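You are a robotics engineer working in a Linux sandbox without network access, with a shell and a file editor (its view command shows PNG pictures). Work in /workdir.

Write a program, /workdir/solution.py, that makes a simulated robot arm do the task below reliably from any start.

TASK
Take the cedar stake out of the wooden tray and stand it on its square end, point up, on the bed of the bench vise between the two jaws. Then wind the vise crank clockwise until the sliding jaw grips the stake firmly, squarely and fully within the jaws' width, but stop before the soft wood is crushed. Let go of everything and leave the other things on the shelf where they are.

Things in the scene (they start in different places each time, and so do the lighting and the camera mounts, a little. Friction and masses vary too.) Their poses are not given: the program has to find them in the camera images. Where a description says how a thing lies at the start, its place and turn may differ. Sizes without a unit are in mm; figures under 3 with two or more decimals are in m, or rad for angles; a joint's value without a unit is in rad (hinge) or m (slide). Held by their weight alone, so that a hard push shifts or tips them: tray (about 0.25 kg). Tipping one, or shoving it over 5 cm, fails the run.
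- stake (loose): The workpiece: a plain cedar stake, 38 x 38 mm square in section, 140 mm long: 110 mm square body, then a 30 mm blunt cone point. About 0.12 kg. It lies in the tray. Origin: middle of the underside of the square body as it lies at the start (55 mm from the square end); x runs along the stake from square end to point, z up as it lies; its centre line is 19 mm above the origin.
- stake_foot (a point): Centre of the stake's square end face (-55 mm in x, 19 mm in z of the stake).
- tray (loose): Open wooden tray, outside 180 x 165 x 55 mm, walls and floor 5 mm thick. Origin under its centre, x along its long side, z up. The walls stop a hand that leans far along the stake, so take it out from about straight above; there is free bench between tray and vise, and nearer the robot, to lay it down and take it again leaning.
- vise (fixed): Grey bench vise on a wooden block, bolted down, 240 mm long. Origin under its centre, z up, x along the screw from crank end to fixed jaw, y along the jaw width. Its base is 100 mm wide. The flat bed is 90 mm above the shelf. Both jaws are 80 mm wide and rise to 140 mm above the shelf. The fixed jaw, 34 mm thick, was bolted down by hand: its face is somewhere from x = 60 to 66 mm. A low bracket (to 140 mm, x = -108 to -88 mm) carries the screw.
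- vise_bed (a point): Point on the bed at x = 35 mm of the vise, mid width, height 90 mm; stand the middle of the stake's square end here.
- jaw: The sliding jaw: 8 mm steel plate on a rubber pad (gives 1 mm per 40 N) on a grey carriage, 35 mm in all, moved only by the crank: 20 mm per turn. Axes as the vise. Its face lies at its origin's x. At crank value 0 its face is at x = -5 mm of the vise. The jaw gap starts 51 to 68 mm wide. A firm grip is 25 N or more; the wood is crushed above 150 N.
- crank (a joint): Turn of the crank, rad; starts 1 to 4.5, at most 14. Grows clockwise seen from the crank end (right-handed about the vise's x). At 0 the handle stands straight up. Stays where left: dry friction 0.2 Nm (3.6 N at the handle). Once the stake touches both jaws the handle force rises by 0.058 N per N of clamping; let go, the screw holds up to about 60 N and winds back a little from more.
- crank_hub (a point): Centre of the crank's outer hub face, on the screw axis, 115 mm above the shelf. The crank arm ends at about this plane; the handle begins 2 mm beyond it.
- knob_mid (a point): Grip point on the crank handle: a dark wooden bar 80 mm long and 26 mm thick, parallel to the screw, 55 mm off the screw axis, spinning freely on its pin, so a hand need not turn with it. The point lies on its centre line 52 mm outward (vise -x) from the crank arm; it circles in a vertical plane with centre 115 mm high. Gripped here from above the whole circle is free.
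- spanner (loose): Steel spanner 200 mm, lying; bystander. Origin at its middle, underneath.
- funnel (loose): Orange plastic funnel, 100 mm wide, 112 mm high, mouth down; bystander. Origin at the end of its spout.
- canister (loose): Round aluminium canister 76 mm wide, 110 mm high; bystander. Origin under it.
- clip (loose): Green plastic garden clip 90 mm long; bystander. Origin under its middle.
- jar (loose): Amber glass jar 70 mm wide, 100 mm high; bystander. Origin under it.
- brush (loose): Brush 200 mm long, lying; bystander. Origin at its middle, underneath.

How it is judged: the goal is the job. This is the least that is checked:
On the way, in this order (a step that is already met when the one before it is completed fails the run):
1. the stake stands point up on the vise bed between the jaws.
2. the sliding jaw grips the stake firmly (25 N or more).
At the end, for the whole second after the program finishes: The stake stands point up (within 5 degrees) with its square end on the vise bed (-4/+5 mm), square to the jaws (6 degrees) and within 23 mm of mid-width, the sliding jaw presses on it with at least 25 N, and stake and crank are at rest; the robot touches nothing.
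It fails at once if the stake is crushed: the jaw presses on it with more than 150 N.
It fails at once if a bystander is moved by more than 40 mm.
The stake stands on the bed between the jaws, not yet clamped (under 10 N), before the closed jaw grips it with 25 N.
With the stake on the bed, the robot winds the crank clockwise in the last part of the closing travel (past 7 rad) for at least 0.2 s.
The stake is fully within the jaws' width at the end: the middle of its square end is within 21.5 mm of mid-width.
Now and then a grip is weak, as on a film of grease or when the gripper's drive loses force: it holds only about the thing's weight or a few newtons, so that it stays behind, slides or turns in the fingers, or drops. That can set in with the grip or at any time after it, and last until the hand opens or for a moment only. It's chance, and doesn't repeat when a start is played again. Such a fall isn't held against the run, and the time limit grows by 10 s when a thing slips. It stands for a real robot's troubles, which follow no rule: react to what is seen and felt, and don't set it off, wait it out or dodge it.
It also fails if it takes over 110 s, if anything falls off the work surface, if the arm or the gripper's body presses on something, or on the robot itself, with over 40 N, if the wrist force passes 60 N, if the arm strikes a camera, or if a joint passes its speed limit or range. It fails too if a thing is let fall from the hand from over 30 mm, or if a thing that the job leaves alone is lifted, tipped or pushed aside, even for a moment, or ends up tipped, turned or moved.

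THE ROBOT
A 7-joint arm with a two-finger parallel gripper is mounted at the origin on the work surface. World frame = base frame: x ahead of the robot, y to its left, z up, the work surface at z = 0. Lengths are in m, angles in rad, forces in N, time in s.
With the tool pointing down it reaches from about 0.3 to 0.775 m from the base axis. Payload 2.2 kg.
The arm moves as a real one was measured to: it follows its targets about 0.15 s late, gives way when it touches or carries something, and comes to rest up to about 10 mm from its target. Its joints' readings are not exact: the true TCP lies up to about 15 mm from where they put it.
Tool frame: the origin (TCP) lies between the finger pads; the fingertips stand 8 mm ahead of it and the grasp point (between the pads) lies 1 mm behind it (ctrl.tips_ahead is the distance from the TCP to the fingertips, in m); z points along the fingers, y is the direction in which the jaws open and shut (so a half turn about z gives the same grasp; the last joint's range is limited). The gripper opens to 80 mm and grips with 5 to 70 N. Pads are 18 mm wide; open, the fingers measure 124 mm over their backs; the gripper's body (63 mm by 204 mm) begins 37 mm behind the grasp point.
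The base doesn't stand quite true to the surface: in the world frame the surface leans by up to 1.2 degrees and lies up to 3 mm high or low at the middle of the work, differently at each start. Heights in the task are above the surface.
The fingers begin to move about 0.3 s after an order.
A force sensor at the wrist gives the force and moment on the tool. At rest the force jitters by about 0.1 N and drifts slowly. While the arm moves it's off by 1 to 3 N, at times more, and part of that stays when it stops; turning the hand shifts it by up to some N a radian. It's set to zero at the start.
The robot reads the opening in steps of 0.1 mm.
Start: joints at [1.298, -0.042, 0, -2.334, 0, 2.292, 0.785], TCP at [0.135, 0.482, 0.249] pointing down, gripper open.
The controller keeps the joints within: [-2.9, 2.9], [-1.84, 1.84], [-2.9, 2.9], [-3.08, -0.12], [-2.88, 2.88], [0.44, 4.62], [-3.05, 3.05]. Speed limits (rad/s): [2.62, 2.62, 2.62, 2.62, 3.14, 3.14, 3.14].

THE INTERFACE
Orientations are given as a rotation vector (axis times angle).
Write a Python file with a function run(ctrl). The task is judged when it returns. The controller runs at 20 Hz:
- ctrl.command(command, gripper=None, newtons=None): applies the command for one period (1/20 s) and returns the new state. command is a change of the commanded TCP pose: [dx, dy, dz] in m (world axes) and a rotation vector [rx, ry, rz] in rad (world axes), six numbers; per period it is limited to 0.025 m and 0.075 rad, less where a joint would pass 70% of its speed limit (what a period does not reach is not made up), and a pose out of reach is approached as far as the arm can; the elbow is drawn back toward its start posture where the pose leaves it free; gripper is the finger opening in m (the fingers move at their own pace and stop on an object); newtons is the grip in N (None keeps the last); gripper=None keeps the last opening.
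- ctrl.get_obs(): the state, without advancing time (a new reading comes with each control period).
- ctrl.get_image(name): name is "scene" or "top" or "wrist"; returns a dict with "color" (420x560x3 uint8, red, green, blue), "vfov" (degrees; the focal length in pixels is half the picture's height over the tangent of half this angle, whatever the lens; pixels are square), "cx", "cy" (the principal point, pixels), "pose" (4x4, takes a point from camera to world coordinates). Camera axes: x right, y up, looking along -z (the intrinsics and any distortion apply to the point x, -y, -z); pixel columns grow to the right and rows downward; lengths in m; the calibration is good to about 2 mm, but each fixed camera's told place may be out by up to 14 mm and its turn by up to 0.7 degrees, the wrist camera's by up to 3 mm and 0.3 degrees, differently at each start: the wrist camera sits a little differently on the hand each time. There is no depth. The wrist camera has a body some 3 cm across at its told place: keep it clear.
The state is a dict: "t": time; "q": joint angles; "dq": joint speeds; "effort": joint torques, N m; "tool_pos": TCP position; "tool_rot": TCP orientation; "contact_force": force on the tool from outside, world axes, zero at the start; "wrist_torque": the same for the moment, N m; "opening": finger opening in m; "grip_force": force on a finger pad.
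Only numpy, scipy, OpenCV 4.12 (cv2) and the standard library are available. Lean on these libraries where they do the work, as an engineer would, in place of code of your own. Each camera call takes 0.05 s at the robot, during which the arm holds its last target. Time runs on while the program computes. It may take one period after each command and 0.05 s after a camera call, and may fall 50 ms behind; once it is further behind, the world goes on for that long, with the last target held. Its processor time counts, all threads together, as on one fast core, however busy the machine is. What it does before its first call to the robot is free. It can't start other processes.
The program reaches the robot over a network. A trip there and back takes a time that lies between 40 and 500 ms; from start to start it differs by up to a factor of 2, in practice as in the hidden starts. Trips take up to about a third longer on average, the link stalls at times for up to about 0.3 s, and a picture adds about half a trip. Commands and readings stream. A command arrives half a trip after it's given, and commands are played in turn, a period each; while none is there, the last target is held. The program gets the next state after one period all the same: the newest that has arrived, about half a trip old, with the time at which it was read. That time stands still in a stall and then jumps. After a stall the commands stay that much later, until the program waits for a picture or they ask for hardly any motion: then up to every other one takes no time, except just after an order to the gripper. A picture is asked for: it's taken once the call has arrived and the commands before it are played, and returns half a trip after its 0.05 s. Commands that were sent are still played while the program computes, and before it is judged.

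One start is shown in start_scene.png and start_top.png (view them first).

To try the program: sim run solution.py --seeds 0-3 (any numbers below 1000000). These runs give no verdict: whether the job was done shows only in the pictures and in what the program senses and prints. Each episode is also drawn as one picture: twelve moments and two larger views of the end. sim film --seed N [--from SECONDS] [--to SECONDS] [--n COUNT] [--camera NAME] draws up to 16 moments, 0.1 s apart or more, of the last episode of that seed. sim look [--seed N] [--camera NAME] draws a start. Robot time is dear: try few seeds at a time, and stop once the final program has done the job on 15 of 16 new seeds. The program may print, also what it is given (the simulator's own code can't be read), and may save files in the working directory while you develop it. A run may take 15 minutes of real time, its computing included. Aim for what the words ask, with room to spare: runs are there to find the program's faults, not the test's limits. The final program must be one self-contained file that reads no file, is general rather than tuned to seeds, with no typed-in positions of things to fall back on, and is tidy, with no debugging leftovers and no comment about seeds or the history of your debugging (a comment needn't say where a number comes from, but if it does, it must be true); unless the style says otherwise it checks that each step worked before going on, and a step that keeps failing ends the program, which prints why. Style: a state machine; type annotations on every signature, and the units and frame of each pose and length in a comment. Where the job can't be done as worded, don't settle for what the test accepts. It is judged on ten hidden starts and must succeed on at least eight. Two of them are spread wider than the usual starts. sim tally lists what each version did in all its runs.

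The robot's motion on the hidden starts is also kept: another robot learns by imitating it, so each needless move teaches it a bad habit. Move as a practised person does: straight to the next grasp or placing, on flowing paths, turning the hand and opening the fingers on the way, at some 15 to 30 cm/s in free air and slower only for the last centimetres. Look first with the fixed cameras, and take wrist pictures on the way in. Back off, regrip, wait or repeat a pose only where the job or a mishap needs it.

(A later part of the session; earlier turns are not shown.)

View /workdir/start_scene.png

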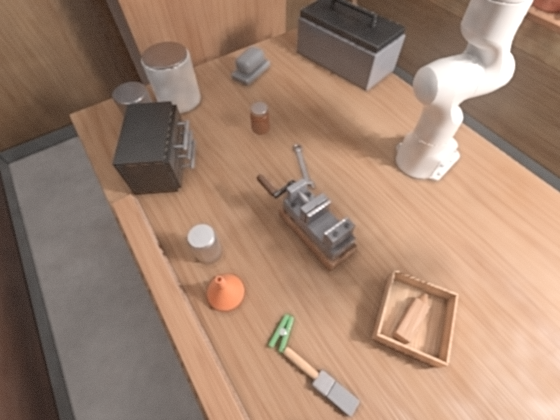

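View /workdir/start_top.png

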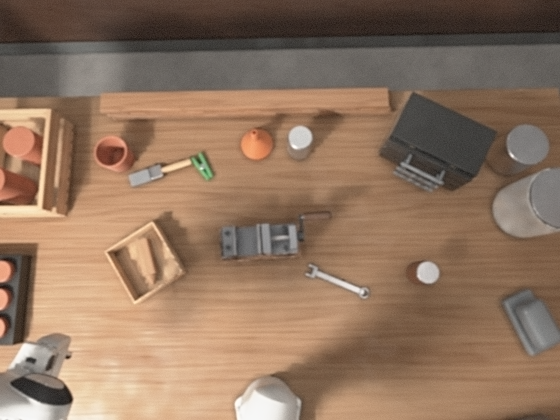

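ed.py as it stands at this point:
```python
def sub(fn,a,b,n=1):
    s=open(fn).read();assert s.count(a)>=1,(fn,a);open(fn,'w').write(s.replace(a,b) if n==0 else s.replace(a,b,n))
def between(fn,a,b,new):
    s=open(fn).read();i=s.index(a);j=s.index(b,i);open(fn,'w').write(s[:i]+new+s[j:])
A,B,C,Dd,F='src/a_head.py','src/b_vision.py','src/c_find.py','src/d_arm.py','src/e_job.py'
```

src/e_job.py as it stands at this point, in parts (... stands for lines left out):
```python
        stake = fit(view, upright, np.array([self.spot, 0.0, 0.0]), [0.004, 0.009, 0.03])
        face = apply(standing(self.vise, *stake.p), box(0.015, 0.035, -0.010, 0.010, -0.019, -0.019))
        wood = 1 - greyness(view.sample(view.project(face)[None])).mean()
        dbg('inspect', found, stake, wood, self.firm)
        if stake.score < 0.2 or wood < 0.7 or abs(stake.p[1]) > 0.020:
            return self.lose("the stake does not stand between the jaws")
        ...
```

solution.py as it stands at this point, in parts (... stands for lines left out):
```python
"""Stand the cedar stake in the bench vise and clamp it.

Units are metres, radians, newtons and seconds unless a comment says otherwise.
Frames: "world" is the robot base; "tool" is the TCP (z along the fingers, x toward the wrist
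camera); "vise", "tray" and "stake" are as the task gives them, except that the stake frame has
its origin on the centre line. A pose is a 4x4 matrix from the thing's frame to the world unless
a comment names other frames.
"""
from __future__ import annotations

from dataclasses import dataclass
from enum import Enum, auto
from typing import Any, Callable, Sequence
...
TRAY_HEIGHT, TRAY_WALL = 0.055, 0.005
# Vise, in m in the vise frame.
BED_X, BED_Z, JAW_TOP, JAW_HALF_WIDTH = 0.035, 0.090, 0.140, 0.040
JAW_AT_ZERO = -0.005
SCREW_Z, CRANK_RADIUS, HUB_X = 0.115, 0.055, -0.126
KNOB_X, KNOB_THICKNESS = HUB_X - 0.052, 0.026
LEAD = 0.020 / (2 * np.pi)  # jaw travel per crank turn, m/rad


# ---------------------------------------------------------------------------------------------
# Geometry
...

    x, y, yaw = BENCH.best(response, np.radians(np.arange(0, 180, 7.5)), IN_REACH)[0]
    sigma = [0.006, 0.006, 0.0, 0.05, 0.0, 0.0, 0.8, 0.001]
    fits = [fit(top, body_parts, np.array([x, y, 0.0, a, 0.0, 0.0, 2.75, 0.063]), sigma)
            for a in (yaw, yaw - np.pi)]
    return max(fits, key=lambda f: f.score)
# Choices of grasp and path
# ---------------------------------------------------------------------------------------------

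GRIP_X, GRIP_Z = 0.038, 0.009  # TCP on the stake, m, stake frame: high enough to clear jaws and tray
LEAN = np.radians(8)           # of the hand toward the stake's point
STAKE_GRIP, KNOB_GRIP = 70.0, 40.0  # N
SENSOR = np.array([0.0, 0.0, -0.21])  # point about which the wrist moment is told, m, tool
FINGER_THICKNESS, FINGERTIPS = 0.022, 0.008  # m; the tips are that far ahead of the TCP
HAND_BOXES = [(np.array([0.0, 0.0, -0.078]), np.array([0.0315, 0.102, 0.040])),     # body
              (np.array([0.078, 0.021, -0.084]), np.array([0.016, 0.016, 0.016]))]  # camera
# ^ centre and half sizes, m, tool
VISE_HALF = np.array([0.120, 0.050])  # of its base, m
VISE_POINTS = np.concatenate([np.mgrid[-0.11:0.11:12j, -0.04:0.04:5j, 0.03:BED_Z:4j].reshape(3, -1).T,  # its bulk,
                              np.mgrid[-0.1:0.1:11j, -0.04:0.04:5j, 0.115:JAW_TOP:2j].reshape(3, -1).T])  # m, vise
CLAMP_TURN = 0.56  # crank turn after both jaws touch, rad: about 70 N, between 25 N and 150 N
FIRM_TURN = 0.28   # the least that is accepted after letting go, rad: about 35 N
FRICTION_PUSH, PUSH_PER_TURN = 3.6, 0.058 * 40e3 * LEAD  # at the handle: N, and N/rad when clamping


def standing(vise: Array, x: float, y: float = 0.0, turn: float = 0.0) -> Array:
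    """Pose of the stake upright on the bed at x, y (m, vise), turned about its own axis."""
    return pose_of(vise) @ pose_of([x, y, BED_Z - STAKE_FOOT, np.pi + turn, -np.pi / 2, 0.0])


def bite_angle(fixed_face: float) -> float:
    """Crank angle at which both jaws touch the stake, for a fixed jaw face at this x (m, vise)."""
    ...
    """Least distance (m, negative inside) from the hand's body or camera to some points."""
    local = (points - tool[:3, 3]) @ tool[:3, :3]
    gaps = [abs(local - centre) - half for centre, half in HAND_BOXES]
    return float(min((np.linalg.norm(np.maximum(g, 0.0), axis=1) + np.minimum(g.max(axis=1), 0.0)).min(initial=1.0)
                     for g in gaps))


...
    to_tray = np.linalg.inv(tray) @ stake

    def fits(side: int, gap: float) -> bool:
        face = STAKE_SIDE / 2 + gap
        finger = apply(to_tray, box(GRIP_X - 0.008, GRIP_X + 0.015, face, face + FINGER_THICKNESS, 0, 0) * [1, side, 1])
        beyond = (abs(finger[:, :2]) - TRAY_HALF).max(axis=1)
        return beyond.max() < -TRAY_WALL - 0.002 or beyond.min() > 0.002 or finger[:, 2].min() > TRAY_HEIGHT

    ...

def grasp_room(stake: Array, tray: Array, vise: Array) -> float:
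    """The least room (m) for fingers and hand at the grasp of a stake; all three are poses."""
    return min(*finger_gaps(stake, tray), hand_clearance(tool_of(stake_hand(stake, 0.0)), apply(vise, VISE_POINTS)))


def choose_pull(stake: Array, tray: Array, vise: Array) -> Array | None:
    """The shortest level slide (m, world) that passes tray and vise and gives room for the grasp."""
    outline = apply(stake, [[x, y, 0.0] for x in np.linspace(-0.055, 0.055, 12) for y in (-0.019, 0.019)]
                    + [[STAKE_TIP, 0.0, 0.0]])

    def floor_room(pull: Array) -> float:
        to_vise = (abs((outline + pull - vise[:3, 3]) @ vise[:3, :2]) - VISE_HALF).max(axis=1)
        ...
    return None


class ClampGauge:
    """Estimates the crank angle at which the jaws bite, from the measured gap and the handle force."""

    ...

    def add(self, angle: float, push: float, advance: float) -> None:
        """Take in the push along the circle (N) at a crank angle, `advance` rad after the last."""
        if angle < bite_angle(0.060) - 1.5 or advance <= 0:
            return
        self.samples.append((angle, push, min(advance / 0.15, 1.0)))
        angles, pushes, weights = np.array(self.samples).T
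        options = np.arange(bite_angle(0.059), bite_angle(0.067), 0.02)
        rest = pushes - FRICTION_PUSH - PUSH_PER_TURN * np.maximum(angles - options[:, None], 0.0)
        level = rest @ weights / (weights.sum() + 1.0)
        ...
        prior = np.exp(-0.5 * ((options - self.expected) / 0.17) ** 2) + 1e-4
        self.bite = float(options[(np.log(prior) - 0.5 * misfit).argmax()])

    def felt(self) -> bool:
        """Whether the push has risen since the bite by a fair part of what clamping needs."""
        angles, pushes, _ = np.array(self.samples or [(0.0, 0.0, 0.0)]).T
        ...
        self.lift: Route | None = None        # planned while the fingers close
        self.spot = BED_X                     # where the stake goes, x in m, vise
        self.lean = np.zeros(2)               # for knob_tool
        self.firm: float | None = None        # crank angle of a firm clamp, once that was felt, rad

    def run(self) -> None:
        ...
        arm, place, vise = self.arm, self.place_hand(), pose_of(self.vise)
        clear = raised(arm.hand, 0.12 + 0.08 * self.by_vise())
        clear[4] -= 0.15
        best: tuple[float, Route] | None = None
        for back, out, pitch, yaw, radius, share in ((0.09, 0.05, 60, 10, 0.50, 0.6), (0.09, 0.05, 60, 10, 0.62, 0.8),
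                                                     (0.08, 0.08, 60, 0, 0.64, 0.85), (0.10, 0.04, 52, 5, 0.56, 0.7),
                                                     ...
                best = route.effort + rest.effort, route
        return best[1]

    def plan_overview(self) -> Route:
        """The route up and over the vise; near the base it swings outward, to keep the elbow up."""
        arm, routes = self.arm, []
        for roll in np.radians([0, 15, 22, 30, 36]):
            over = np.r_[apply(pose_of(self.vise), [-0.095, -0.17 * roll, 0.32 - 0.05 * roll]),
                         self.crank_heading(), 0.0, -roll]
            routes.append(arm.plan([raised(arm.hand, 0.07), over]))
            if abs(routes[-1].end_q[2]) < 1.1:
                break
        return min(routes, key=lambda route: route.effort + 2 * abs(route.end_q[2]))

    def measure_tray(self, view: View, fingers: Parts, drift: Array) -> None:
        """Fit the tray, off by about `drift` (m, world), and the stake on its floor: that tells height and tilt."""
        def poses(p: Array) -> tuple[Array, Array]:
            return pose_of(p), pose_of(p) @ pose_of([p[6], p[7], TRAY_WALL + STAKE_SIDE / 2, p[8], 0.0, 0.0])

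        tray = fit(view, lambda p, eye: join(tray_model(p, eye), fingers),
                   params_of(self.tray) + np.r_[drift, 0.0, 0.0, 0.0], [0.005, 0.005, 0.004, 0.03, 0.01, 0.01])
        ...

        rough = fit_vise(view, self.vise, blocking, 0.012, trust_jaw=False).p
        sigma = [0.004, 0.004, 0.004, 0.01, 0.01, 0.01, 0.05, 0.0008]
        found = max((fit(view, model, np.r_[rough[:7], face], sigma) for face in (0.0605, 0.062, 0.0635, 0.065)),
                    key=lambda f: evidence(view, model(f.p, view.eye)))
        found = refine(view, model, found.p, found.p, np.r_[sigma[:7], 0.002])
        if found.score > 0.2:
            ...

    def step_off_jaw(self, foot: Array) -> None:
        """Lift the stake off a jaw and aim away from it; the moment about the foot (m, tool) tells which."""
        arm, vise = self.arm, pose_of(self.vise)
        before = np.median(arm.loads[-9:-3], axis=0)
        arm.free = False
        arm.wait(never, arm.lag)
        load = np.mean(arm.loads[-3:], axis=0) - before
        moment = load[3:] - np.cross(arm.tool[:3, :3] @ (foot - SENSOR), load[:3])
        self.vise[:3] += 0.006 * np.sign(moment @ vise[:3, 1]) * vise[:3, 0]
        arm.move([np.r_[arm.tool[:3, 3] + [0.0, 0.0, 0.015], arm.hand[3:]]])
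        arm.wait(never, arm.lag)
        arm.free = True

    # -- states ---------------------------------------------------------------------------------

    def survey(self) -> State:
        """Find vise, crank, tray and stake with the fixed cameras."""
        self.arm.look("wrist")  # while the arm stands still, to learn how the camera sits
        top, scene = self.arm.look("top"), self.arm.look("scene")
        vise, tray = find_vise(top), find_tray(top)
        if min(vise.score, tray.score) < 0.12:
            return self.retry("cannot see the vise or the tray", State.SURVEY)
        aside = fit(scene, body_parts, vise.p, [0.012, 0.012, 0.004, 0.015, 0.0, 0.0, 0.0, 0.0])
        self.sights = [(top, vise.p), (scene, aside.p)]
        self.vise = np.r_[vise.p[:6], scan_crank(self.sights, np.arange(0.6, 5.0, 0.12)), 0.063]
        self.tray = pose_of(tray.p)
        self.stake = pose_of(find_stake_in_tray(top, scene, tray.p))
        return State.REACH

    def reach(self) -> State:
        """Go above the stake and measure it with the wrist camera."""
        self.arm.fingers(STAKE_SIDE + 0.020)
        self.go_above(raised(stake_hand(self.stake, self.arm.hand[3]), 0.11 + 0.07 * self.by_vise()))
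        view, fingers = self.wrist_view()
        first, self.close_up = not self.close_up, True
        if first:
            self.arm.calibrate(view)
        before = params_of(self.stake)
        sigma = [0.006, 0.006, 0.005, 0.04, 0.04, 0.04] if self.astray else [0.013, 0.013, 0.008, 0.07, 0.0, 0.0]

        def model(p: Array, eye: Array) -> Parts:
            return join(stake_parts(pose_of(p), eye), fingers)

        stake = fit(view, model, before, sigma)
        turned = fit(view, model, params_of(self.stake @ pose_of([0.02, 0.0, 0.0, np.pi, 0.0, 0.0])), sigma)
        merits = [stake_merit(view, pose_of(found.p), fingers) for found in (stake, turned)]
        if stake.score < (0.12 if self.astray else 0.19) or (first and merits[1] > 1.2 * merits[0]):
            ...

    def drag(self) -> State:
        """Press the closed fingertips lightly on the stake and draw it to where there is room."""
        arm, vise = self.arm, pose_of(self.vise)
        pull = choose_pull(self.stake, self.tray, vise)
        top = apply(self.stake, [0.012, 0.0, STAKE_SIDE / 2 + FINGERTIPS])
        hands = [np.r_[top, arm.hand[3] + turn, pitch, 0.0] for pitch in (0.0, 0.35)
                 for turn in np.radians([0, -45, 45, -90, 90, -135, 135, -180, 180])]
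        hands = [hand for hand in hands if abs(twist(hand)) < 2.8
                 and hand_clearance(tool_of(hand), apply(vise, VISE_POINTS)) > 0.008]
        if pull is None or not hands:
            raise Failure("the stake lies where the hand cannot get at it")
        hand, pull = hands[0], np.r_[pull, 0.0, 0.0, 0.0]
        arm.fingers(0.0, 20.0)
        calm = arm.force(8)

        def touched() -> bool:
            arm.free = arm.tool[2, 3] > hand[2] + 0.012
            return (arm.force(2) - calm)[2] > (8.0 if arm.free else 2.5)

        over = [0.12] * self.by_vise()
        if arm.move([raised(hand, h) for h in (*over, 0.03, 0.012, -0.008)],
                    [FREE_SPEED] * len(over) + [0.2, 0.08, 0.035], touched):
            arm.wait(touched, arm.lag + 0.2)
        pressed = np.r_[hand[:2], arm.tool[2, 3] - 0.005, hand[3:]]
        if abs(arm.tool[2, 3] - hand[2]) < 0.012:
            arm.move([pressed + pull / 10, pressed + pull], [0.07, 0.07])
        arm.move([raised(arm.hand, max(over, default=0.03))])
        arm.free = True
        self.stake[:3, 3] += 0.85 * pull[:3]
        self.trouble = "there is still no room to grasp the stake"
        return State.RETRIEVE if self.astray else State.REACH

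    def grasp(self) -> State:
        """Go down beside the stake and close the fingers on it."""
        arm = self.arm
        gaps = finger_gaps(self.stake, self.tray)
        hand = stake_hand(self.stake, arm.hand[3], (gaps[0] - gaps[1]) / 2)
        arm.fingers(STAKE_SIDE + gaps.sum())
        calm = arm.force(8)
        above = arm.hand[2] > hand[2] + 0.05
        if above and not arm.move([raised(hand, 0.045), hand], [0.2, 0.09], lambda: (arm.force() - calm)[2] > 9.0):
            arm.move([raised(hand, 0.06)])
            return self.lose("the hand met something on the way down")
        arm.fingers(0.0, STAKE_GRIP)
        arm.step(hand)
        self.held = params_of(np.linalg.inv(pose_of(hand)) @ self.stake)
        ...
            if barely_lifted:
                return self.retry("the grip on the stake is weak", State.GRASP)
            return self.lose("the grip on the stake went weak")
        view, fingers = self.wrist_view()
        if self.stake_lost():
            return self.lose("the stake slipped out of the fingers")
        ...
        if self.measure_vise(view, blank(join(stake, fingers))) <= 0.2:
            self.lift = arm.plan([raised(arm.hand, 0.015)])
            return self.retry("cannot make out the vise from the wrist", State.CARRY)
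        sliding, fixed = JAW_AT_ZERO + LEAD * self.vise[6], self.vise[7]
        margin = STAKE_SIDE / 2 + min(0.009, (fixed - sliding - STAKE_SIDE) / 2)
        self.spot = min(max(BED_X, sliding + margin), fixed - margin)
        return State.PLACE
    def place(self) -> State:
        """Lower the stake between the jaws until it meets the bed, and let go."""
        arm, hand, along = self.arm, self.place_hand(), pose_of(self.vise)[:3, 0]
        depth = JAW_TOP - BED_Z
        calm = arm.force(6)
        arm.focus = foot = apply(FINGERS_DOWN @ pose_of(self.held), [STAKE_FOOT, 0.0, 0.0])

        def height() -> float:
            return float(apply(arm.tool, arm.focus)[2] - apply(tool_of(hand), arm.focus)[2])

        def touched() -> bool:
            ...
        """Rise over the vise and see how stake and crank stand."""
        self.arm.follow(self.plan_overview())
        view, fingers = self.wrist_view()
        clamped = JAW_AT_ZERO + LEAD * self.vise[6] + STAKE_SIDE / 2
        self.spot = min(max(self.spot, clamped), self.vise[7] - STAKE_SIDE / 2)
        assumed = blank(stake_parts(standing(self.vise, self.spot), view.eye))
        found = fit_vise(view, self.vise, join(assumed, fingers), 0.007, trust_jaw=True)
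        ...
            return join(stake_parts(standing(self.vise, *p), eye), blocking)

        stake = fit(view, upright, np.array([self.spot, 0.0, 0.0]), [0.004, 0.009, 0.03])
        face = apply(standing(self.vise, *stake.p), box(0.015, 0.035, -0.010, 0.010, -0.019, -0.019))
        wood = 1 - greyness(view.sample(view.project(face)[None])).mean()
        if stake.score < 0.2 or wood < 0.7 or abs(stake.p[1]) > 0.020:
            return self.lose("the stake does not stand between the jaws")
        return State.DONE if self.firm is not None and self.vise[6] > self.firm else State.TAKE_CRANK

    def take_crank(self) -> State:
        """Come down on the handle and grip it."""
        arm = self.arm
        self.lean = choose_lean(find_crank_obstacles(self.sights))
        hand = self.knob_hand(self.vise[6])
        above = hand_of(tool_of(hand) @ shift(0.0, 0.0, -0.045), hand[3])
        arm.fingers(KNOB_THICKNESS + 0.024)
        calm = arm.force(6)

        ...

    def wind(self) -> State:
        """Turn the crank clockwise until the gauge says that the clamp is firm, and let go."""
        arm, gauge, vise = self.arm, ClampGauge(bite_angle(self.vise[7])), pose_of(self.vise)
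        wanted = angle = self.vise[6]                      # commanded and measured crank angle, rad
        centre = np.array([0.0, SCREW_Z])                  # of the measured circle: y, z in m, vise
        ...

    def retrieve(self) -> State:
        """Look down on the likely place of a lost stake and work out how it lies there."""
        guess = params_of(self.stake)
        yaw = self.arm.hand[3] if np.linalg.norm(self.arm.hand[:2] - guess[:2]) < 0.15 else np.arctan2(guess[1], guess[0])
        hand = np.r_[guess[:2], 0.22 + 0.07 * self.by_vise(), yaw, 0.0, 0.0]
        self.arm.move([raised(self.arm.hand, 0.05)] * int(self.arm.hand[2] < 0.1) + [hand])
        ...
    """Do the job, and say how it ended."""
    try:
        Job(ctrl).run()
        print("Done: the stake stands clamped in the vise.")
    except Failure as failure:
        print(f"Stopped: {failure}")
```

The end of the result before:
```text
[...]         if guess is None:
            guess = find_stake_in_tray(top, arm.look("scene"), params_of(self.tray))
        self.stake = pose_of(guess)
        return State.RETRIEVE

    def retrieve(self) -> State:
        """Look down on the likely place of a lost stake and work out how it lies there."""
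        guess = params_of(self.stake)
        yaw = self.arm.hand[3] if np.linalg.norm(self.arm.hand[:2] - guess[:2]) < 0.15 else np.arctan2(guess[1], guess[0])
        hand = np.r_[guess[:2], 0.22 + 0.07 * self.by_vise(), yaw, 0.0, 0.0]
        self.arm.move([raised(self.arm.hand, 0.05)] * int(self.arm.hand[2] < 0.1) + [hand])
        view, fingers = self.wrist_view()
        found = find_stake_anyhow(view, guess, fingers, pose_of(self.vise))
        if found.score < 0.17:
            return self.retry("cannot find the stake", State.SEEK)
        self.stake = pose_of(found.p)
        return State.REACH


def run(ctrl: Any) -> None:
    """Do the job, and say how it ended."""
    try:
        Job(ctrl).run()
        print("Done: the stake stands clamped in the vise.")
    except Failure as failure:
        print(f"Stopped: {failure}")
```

```bash
cd /workdir && python3 - <<'E'
from ed import *
between(A,'Units are metres','"""\nfrom','''Units are metres, radians, newtons and seconds unless a comment says otherwise.
Frames: "world" is the robot base; "tool" is the TCP (z along the fingers, x toward the wrist
camera); "vise", "tray" and "stake" are as the task gives them, except that the stake frame has
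its origin on the centre line. A "pose" is a 4x4 matrix from the thing's frame to the world, and a
"pose (6)" its x, y, z, yaw, pitch and roll (see pose_of), unless a comment names other frames.
A "sigma" lists how far each parameter of a model may be off, in that parameter's unit.

The job itself is the state machine in the class Job, at the end of this file.
''')
sub(A,"JAW_AT_ZERO = -0.005\n","JAW_AT_ZERO, FIXED_FACE_MIN, FIXED_FACE_MAX = -0.005, 0.060, 0.066\nFIXED_FACE_MID = (FIXED_FACE_MIN + FIXED_FACE_MAX) / 2\nVISE_HALF = np.array([0.120, 0.050])\n")
sub(C,"2.75, 0.063]","2.75, FIXED_FACE_MID]")
sub(F,"0.12)), 0.063]","0.12)), FIXED_FACE_MID]")
between(F,'GRIP_X, GRIP_Z =','def standing','''GRIP_X, GRIP_Z = 0.038, 0.009  # TCP on the stake, m, stake frame: high enough to clear jaws and tray
LEAN = np.radians(8)           # of the hand toward the stake's point
STAKE_GRIP, KNOB_GRIP = 70.0, 40.0           # N
SENSOR = np.array([0.0, 0.0, -0.21])         # point about which the wrist moment is told, m, tool
FINGER_THICKNESS, FINGERTIPS = 0.022, 0.008  # m; the tips are that far ahead of the TCP
# Centre and half sizes of the hand's body and of its camera, m, tool.
HAND_BOXES = [(np.array([0.0, 0.0, -0.078]), np.array([0.0315, 0.102, 0.040])),
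              (np.array([0.078, 0.021, -0.084]), np.array([0.016, 0.016, 0.016]))]
# Points that fill the vise, m, vise.
VISE_POINTS = np.concatenate([np.mgrid[-0.11:0.11:12j, -0.04:0.04:5j, 0.03:BED_Z:4j].reshape(3, -1).T,
                              np.mgrid[-0.1:0.1:11j, -0.04:0.04:5j, 0.115:JAW_TOP:2j].reshape(3, -1).T])
# Ways to carry the stake. They end this far behind and beside its spot (m, vise), at this pitch and
# extra yaw (degrees), and pass at least this far from the base (m) with this share of the turn made.
CARRY_WAYS = [(0.09, 0.05, 60, 10, 0.50, 0.6), (0.09, 0.05, 60, 10, 0.62, 0.8), (0.08, 0.08, 60, 0, 0.64, 0.85),
              (0.10, 0.04, 52, 5, 0.56, 0.7), (0.10, 0.06, 62, 20, 0.60, 0.5)]
CLAMP_TURN = 0.56  # crank turn after both jaws touch, rad: about 70 N, between 25 N and 150 N
FIRM_TURN = 0.28   # the least that is accepted after letting go, rad: about 35 N
FRICTION_PUSH, PUSH_PER_TURN = 3.6, 0.058 * 40e3 * LEAD  # at the handle: N, and N/rad when clamping


''')
sub(F,'''    return float(min((np.linalg.norm(np.maximum(g, 0.0), axis=1) + np.minimum(g.max(axis=1), 0.0)).min(initial=1.0)
                     for g in gaps))''','''    distances = [np.linalg.norm(np.maximum(g, 0.0), axis=1) + np.minimum(g.max(axis=1), 0.0) for g in gaps]
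    return float(np.min(distances, initial=1.0))''')
sub(F,'''        face = STAKE_SIDE / 2 + gap
        finger = apply(to_tray, box(GRIP_X - 0.008, GRIP_X + 0.015, face, face + FINGER_THICKNESS, 0, 0) * [1, side, 1])
''','''        face, back = side * (STAKE_SIDE / 2 + gap + np.array([0.0, FINGER_THICKNESS]))         # m, stake
        finger = apply(to_tray, box(GRIP_X - 0.008, GRIP_X + 0.015, face, back, 0.0, 0.0))  # m, tray
''')
sub(F,'''    return min(*finger_gaps(stake, tray), hand_clearance(tool_of(stake_hand(stake, 0.0)), apply(vise, VISE_POINTS)))''','''    to_vise = hand_clearance(tool_of(stake_hand(stake, 0.0)), apply(vise, VISE_POINTS))
    return min(*finger_gaps(stake, tray), to_vise)''')
sub(F,"+ [[STAKE_TIP, 0.0, 0.0]])\n","+ [[STAKE_TIP, 0.0, 0.0]])  # m, world\n")
sub(F,"bite_angle(0.060) - 1.5","bite_angle(FIXED_FACE_MIN) - 1.5")
sub(F,"np.arange(bite_angle(0.059), bite_angle(0.067), 0.02)","np.arange(bite_angle(FIXED_FACE_MIN - 0.001), bite_angle(FIXED_FACE_MAX + 0.001), 0.02)")
sub(F,'class ClampGauge','''class CrankTracker:
    """Tells the crank angle from the circle that the TCP runs on while it holds the handle."""

    def __init__(self, angle: float) -> None:
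        self.angle = angle                      # rad
        self.advance = 0.0                      # since the reading before, rad
        self.stray = 0.0                        # of the TCP from the circle, m
        self.centre = np.array([0.0, SCREW_Z])  # of the circle: y, z in m, vise
        self.track: list[Array] = []            # of the TCP: y, z in m, vise

    def add(self, tcp: Array) -> None:
        """Take in a place of the TCP (m, vise)."""
        self.track.append(tcp[1:])
        spokes = np.array(self.track) - self.centre
        radii = np.linalg.norm(spokes, axis=1)
        spokes /= radii[:, None]
        self.centre += np.linalg.solve(spokes.T @ spokes + 0.5 * np.eye(2), spokes.T @ (radii - CRANK_RADIUS))
        self.stray = abs(radii[-1] - CRANK_RADIUS)
        self.advance = wrap(np.arctan2(-spokes[-1, 0], spokes[-1, 1]) - self.angle)
        self.angle += self.advance


class ClampGauge''')
sub(F,'''    def felt(self)''','''    def speed(self, angle: float) -> float:
        """How fast the crank may go at this angle, rad/s: slower where the jaws may bite, 0 at the goal."""
        to_bite, to_goal = bite_angle(FIXED_FACE_MIN) - angle, self.bite + CLAMP_TURN - angle
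        return float(min(np.interp(to_bite, [0.2, 0.7], [1.3, 2.4]),
                         np.interp(to_goal, [0.0, 0.01, 0.5, 1.1, 2.0], [0.0, 0.4, 0.6, 1.3, 2.4])))

    def felt(self)''')
between(F,"        best: tuple[float, Route] | None = None","    def plan_overview",'''        options = []
        for back, out, pitch, yaw, radius, share in CARRY_WAYS:
            look = np.r_[apply(vise, [BED_X + back, -out, 0.262]), np.radians([yaw, -pitch, 0])]
            look[3] += place[3]
            middle = clear + (look - clear) * [0.5, 0.5, 0.75, share, 0.4, 0.5]
            middle[:2] *= max(1.0, radius / np.hypot(*middle[:2]))
            route = arm.plan([raised(arm.hand, 0.05), clear, middle, look])  # hands, world
            rest = rehearse([look, raised(place, 0.065), place], [0.25, 0.1], route.end_q, arm.rest_q)
            options.append((route.effort + rest.effort, route))
        return min(options, key=lambda option: option[0])[1]

''')
sub(F,"self.crank_heading(), 0.0, -roll]\n","self.crank_heading(), 0.0, -roll]  # hand, world\n")
sub(F,'"""Fit the tray, off by about `drift` (m, world), and the stake on its floor: that tells height and tilt."""','"""Fit the tray, off by about `drift` (m, world), with the stake on its floor, for height and tilt."""')
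sub(F,'''        def poses(p: Array) -> tuple[Array, Array]:
''','''        def poses(p: Array) -> tuple[Array, Array]:
            """Tray and stake, from the tray's pose (6) and the stake's x, y (m, tray) and yaw in it."""
''')
sub(F,'''        found = max((fit(view, model, np.r_[rough[:7], face], sigma) for face in (0.0605, 0.062, 0.0635, 0.065)),
''','''        faces = np.linspace(FIXED_FACE_MIN + 0.0005, FIXED_FACE_MAX - 0.001, 4)  # m, vise
        found = max((fit(view, model, np.r_[rough[:7], face], sigma) for face in faces),
''')
sub(F,"        before = params_of(self.stake)\n","        before = params_of(self.stake)  # pose (6)\n")
sub(F,"        pull = choose_pull(self.stake, self.tray, vise)\n        top = apply(self.stake, [0.012, 0.0, STAKE_SIDE / 2 + FINGERTIPS])\n","        pull = choose_pull(self.stake, self.tray, vise)                     # m, world\n        top = apply(self.stake, [0.012, 0.0, STAKE_SIDE / 2 + FINGERTIPS])  # TCP, m, world\n")
sub(F,"        over = [0.12] * self.by_vise()\n","        over = [0.12] if self.by_vise() else []  # m above the hand, world\n")
sub(F,"arm.tool[2, 3] - 0.005, hand[3:]]\n","arm.tool[2, 3] - 0.005, hand[3:]]  # hand, world; the arm gives way\n")
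sub(F,"        gaps = finger_gaps(self.stake, self.tray)\n        hand = stake_hand(self.stake, arm.hand[3], (gaps[0] - gaps[1]) / 2)\n","        gaps = finger_gaps(self.stake, self.tray)                            # m\n        hand = stake_hand(self.stake, arm.hand[3], (gaps[0] - gaps[1]) / 2)  # world\n")
sub(F,'''        if above and not arm.move([raised(hand, 0.045), hand], [0.2, 0.09], lambda: (arm.force() - calm)[2] > 9.0):
''','''        if above and not arm.move([raised(hand, 0.045), hand], [0.2, 0.09],
                                  lambda: (arm.force() - calm)[2] > 9.0):
''')
sub(F,"LEAD * self.vise[6], self.vise[7]\n","LEAD * self.vise[6], self.vise[7]  # jaw faces, x in m, vise\n")
sub(F,"        depth = JAW_TOP - BED_Z\n","        depth = JAW_TOP - BED_Z  # m\n")
sub(F,"[STAKE_FOOT, 0.0, 0.0])\n\n        def height() -> float:\n","[STAKE_FOOT, 0.0, 0.0])  # m, tool\n\n        def height() -> float:\n            \"\"\"Of the foot above the bed, m.\"\"\"\n")
sub(F,'''        clamped = JAW_AT_ZERO + LEAD * self.vise[6] + STAKE_SIDE / 2
        self.spot = min(max(self.spot, clamped),''','''        pushed = JAW_AT_ZERO + LEAD * self.vise[6] + STAKE_SIDE / 2  # by the sliding jaw, x in m, vise
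        self.spot = min(max(self.spot, pushed),''')
sub(F,"-0.019, -0.019))\n","-0.019, -0.019))  # m, world\n")
sub(F,'''        hand = self.knob_hand(self.vise[6])
        above = hand_of(tool_of(hand) @ shift(0.0, 0.0, -0.045), hand[3])
''','''        hand = self.knob_hand(self.vise[6])                                # world
        above = hand_of(tool_of(hand) @ shift(0.0, 0.0, -0.045), hand[3])  # world
''')
between(F,"        arm, gauge, vise = self.arm, ClampGauge","    def seek(",'''        arm, vise = self.arm, pose_of(self.vise)
        crank, gauge = CrankTracker(self.vise[6]), ClampGauge(bite_angle(self.vise[7]))
        wanted, speed = crank.angle, 0.0  # commanded: rad, rad/s
        behind = 0.0                      # how far the crank trails the commands that it answers, rad
        sent = [(arm.clock, wanted)]      # s, rad
        give = np.zeros(3)                # shift that eases side loads, m, vise
        trouble, deadline = "the crank does not reach its goal", arm.clock + 15.0
        dbg0(arm, vise, 'w0')
        while arm.clock < deadline:
            easy = np.interp(np.linalg.norm(arm.force(2)), [12.0, 20.0], [2.4, 1.2])  # rad/s, under load
            speed = min(np.clip(easy, speed - 0.3, speed + 0.3), gauge.speed(wanted - behind))
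            if arm.fresh or wanted < bite_angle(FIXED_FACE_MIN):  # never clamp while the link stalls
                wanted += speed * PERIOD
            # A fast arm cuts inside the circle, so it is led round a wider one (m, vise).
            wide = 0.011 * speed ** 2 * (knob_point(wanted, 0.0) - [0.0, 0.0, SCREW_Z])
            arm.step(self.knob_hand(wanted) + np.r_[vise[:3, :3] @ (give + wide), 0.0, 0.0, 0.0])
            sent.append((arm.clock, wanted))
            if not arm.fresh:
                continue
            crank.add((arm.tool[:3, 3] - vise[:3, 3]) @ vise[:3, :3])
            behind += 0.3 * (np.interp(arm.obs["t"] - arm.lag, *np.array(sent).T) - crank.angle - behind)
            force = arm.force(1) @ vise[:3, :3]  # N, vise
            outward = np.array([0.0, -np.sin(crank.angle), np.cos(crank.angle)])
            give += 4e-5 * (outward * (force @ outward) + [force[0] / 2, 0.0, 0.0])
            weak = arm.weak() and len(crank.track) > 4
            if weak or abs(arm.opening - KNOB_THICKNESS) > 0.0035 or crank.stray > 0.006:
                trouble = "the handle slipped in the fingers"
                arm.wait(never, arm.lag)
                break
            if np.linalg.norm(arm.force(2)) > 30.0:
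                trouble = "the hand met something while winding"
                break
            gauge.add(crank.angle, np.cross(force, outward)[0], crank.advance)
            if crank.angle > gauge.bite + CLAMP_TURN - 0.08:
                trouble = "" if gauge.felt() else "the jaws close on nothing"
                break
        dbg0(arm, vise, 'w1')
        dbg('wound', crank.angle, wanted, gauge.expected, gauge.bite, give, crank.centre)
        self.vise[6], self.firm = crank.angle, None if trouble else gauge.bite + FIRM_TURN
        self.let_go(0.06)
        return self.retry(trouble, State.INSPECT) if trouble else State.INSPECT

''')
between(F,"        guess = params_of(self.stake)\n        yaw =","        view, fingers = self.wrist_view()\n        found = find_stake_anyhow",'''        arm, guess = self.arm, params_of(self.stake)  # pose (6)
        there = np.linalg.norm(arm.hand[:2] - guess[:2]) < 0.15
        yaw = arm.hand[3] if there else np.arctan2(guess[1], guess[0])
        hand = np.r_[guess[:2], 0.22 + 0.07 * self.by_vise(), yaw, 0.0, 0.0]  # world
        arm.move([raised(arm.hand, 0.05), hand] if arm.hand[2] < 0.1 else [hand])
''')
sub(F,'''        print("Done: the stake stands clamped in the vise.")''','''        print("Done: the stake stands clamped in the vise.")''')
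sub(F,'''        return State.DONE if self.firm is not None and self.vise[6] > self.firm else State.TAKE_CRANK
''','''        if self.bite is None or self.vise[6] < self.bite + FIRM_TURN:
            return State.TAKE_CRANK
        print(f"Clamping force, judged by the crank's turn: {JAW_STIFFNESS * LEAD * (self.vise[6] - self.bite):.0f} N;"
              f" stake {1000 * stake.p[1]:+.0f} mm from mid-width.")
        return State.DONE
''')
sub(F,"self.firm: float | None = None        # crank angle of a firm clamp, once that was felt, rad","self.bite: float | None = None        # crank angle at which the jaws were felt to bite, rad")
sub(F,"self.vise[6], self.firm = crank.angle, None if trouble else gauge.bite + FIRM_TURN","self.vise[6], self.bite = crank.angle, None if trouble else gauge.bite")
sub(F,"wood, self.firm)","wood, self.bite)")
sub(F,"0.058 * 40e3 * LEAD  # at the handle: N, and N/rad when clamping","0.058 * JAW_STIFFNESS * LEAD  # at the handle: N; N/rad when clamping")
sub(F,'''        print(f"Clamping force, judged by the crank's turn: {JAW_STIFFNESS * LEAD * (self.vise[6] - self.bite):.0f} N;"
              f" stake {1000 * stake.p[1]:+.0f} mm from mid-width.")''','''        clamp = JAW_STIFFNESS * LEAD * (self.vise[6] - self.bite)  # N
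        print(f"The crank's turn gives about {clamp:.0f} N; the stake is {1000 * stake.p[1]:+.0f} mm off centre.")''')
sub(A,"LEAD = 0.020 / (2 * np.pi)  # jaw travel per crank turn, m/rad\n","LEAD = 0.020 / (2 * np.pi)  # jaw travel per crank turn, m/rad\nJAW_STIFFNESS = 40e3        # N/m\n")
E
python3 -c "
import numpy as np
a=1.3;f=np.array([.3,2,5.]);print(np.cross(f,[0,-np.sin(a),np.cos(a)])[0],f[1]*np.cos(a)+f[2]*np.sin(a))"
cat src/[a-e]_*.py | grep -v '^ *dbg0\?(' > solution.py; awk 'length>115{print FNR": "$0}' solution.py; grep -n -i 'dbg\|seed\|debug' solution.py
python3 - <<'E'
import ast,re
src=open('/workdir/solution.py').read();t=ast.parse(src)
for n in ast.walk(t):
    if isinstance(n,ast.FunctionDef):
        if n.returns is None or any(a.annotation is None and a.arg!='self' for a in n.args.args):print('unannotated',n.name)
names={n.id for n in ast.walk(t) if isinstance(n,ast.Name) and isinstance(n.ctx,ast.Store)}|{n.name for n in ast.walk(t) if isinstance(n,(ast.FunctionDef,ast.ClassDef))}|{n.attr for n in ast.walk(t) if isinstance(n,ast.Attribute) and isinstance(n.ctx,ast.Store)}
print([n for n in names if len(re.findall(r'\b'+n+r'\b',src))<2])
E
sed -n '/^def find_change/,/^# The arm/p' solution.py
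```

```text
5.35278858433514 5.35278858433514
['seek', 'inspect', 'survey', 'drag', 'retrieve', 'take_crank']
def find_change(before: View, after: View, near: Array, tray: Array) -> Array | None:
    """A stake that has turned up around a point (m, world) outside a tray (pose), as a rough pose (6)."""
    plan = Plan(near[:2] - 0.40, near[:2] + 0.40, 0.004)
    pixels = plan.pixels(after, STAKE_SIDE)
    now = after.sample(pixels)
    step = np.linalg.norm(cv2.GaussianBlur(now - before.sample(pixels), (3, 3), 0.8)[..., :3], axis=-1)
    change = np.float32(after.contains(pixels) * (1 - greyness(now)) * step ** 4 / (step ** 4 + 0.1 ** 4))
    outside = (abs((plan.xy - tray[:2, 3]) @ tray[:2, :2]) > TRAY_HALF + 0.015).any(axis=-1)
    response = stake_response(plan, change * outside)
    close = np.linalg.norm(plan.xy - near[:2], axis=-1) < 0.33
    x, y, yaw = plan.best(response, np.radians(np.arange(0, 360, 15)), close)[0]
    return np.array([x, y, STAKE_SIDE / 2, yaw, 0.0, 0.0]) if response(yaw)[close].max() > 0.12 else None


def stake_merit(view: View, stake: Array, blocking: Parts) -> float:
    """Evidence for a stake at this pose: its edges, its point above all, and a body of wood."""
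    corners, used = join(stake_parts(stake, view.eye), blocking)
    point_only = used * (np.arange(len(used)) > 0)[:, None]
    body = apply(stake, [[[x, y, y] for x in np.linspace(-0.045, 0.045, 10)] for y in (-0.008, 0.008)])
    wood = 1 - greyness(view.sample(view.project(body))).mean()
    return float((evidence(view, (corners, used)) + 2 * evidence(view, (corners, point_only))) * wood ** 4)


def find_stake_anyhow(view: View, guess: Array, blocking: Parts, vise: Array) -> Fit:
    """The stake's pose (6) in a wrist picture, within some 7 cm of a guessed pose (6).

    It may lie, lean or stand, on the bench, in the tray, or on the vise (pose).
    """
    def model(p: Array, eye: Array) -> Parts:
        return join(stake_parts(pose_of(p), eye), blocking)

    def merit(found: Fit) -> float:
        return stake_merit(view, pose_of(found.p), blocking)

    plan = Plan(guess[:2] - 0.17, guess[:2] + 0.17, 0.003)
    close = np.linalg.norm(plan.xy - guess[:2], axis=-1) < 0.075
    yaws = np.radians(np.arange(0, 360, 7.5))
    on_vise = bool((abs((guess[:2] - vise[:2, 3]) @ vise[:2, :2]) < [0.13, 0.07]).all())
    starts = [guess]
    for z, pitches in [(0.021, [0.0]), (0.05, [-0.4, 0.4])] + [(0.11, [0.0]), (0.16, [0.0])] * on_vise:
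        pixels = plan.pixels(view, z + STAKE_SIDE / 2)
        image, seen = view.sample(pixels), view.contains(pixels)
        across = edge_field(cv2.GaussianBlur(image, (3, 3), 0.7))
        redness = stake_response(plan, np.float32(np.clip(image[..., 3], 0.42, 0.62)))
        wood = cv2.blur(np.float32(1 - greyness(image)), (13, 13)) > 0.9

        def response(yaw: float) -> Array:
            x, y = plan.stencil(yaw, 0.09)
            ends = (abs(abs(x) - STAKE_SHOULDER) < 0.003) & (abs(y) < STAKE_SIDE / 2)
            sides = (abs(abs(y) - STAKE_SIDE / 2) < 0.003) & (abs(x) < STAKE_SHOULDER)
            return contrast(across(yaw) * seen * wood, ends, sides) + 4 * redness(yaw)

        for x, y, yaw in plan.best(response, yaws, close & wood, 4 if z < 0.03 else 2):
            starts += [np.array([x, y, z, yaw + turn, pitch, 0.0]) for turn in (0, np.pi) for pitch in pitches]
    heading = params_of(vise)[3] - np.pi
    starts += [np.array([*(guess[:2] + [dx, dy]), on_vise * BED_Z - STAKE_FOOT, heading + turn, -np.pi / 2, 0.0])
               for dx in (-0.015, 0.015) for dy in (-0.015, 0.015) for turn in (-0.5, 0.0, 0.5)]
    fits = [fit(view, model, p, [0.008, 0.008, 0.008, 0.1, 0.08 * (p[2] > 0.03), 0.0]) for p in starts]
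    fits = sorted(fits, key=merit)[-4:]
    fits = [fit(view, model, f.p, [0.004, 0.004, 0.006, 0.03, 0.06, 0.08]) for f in fits]
    return max(fits, key=merit)

# ---------------------------------------------------------------------------------------------
# The arm. A "hand" is x, y, z (m, world), yaw, pitch, roll of the TCP; with zero angles the
```

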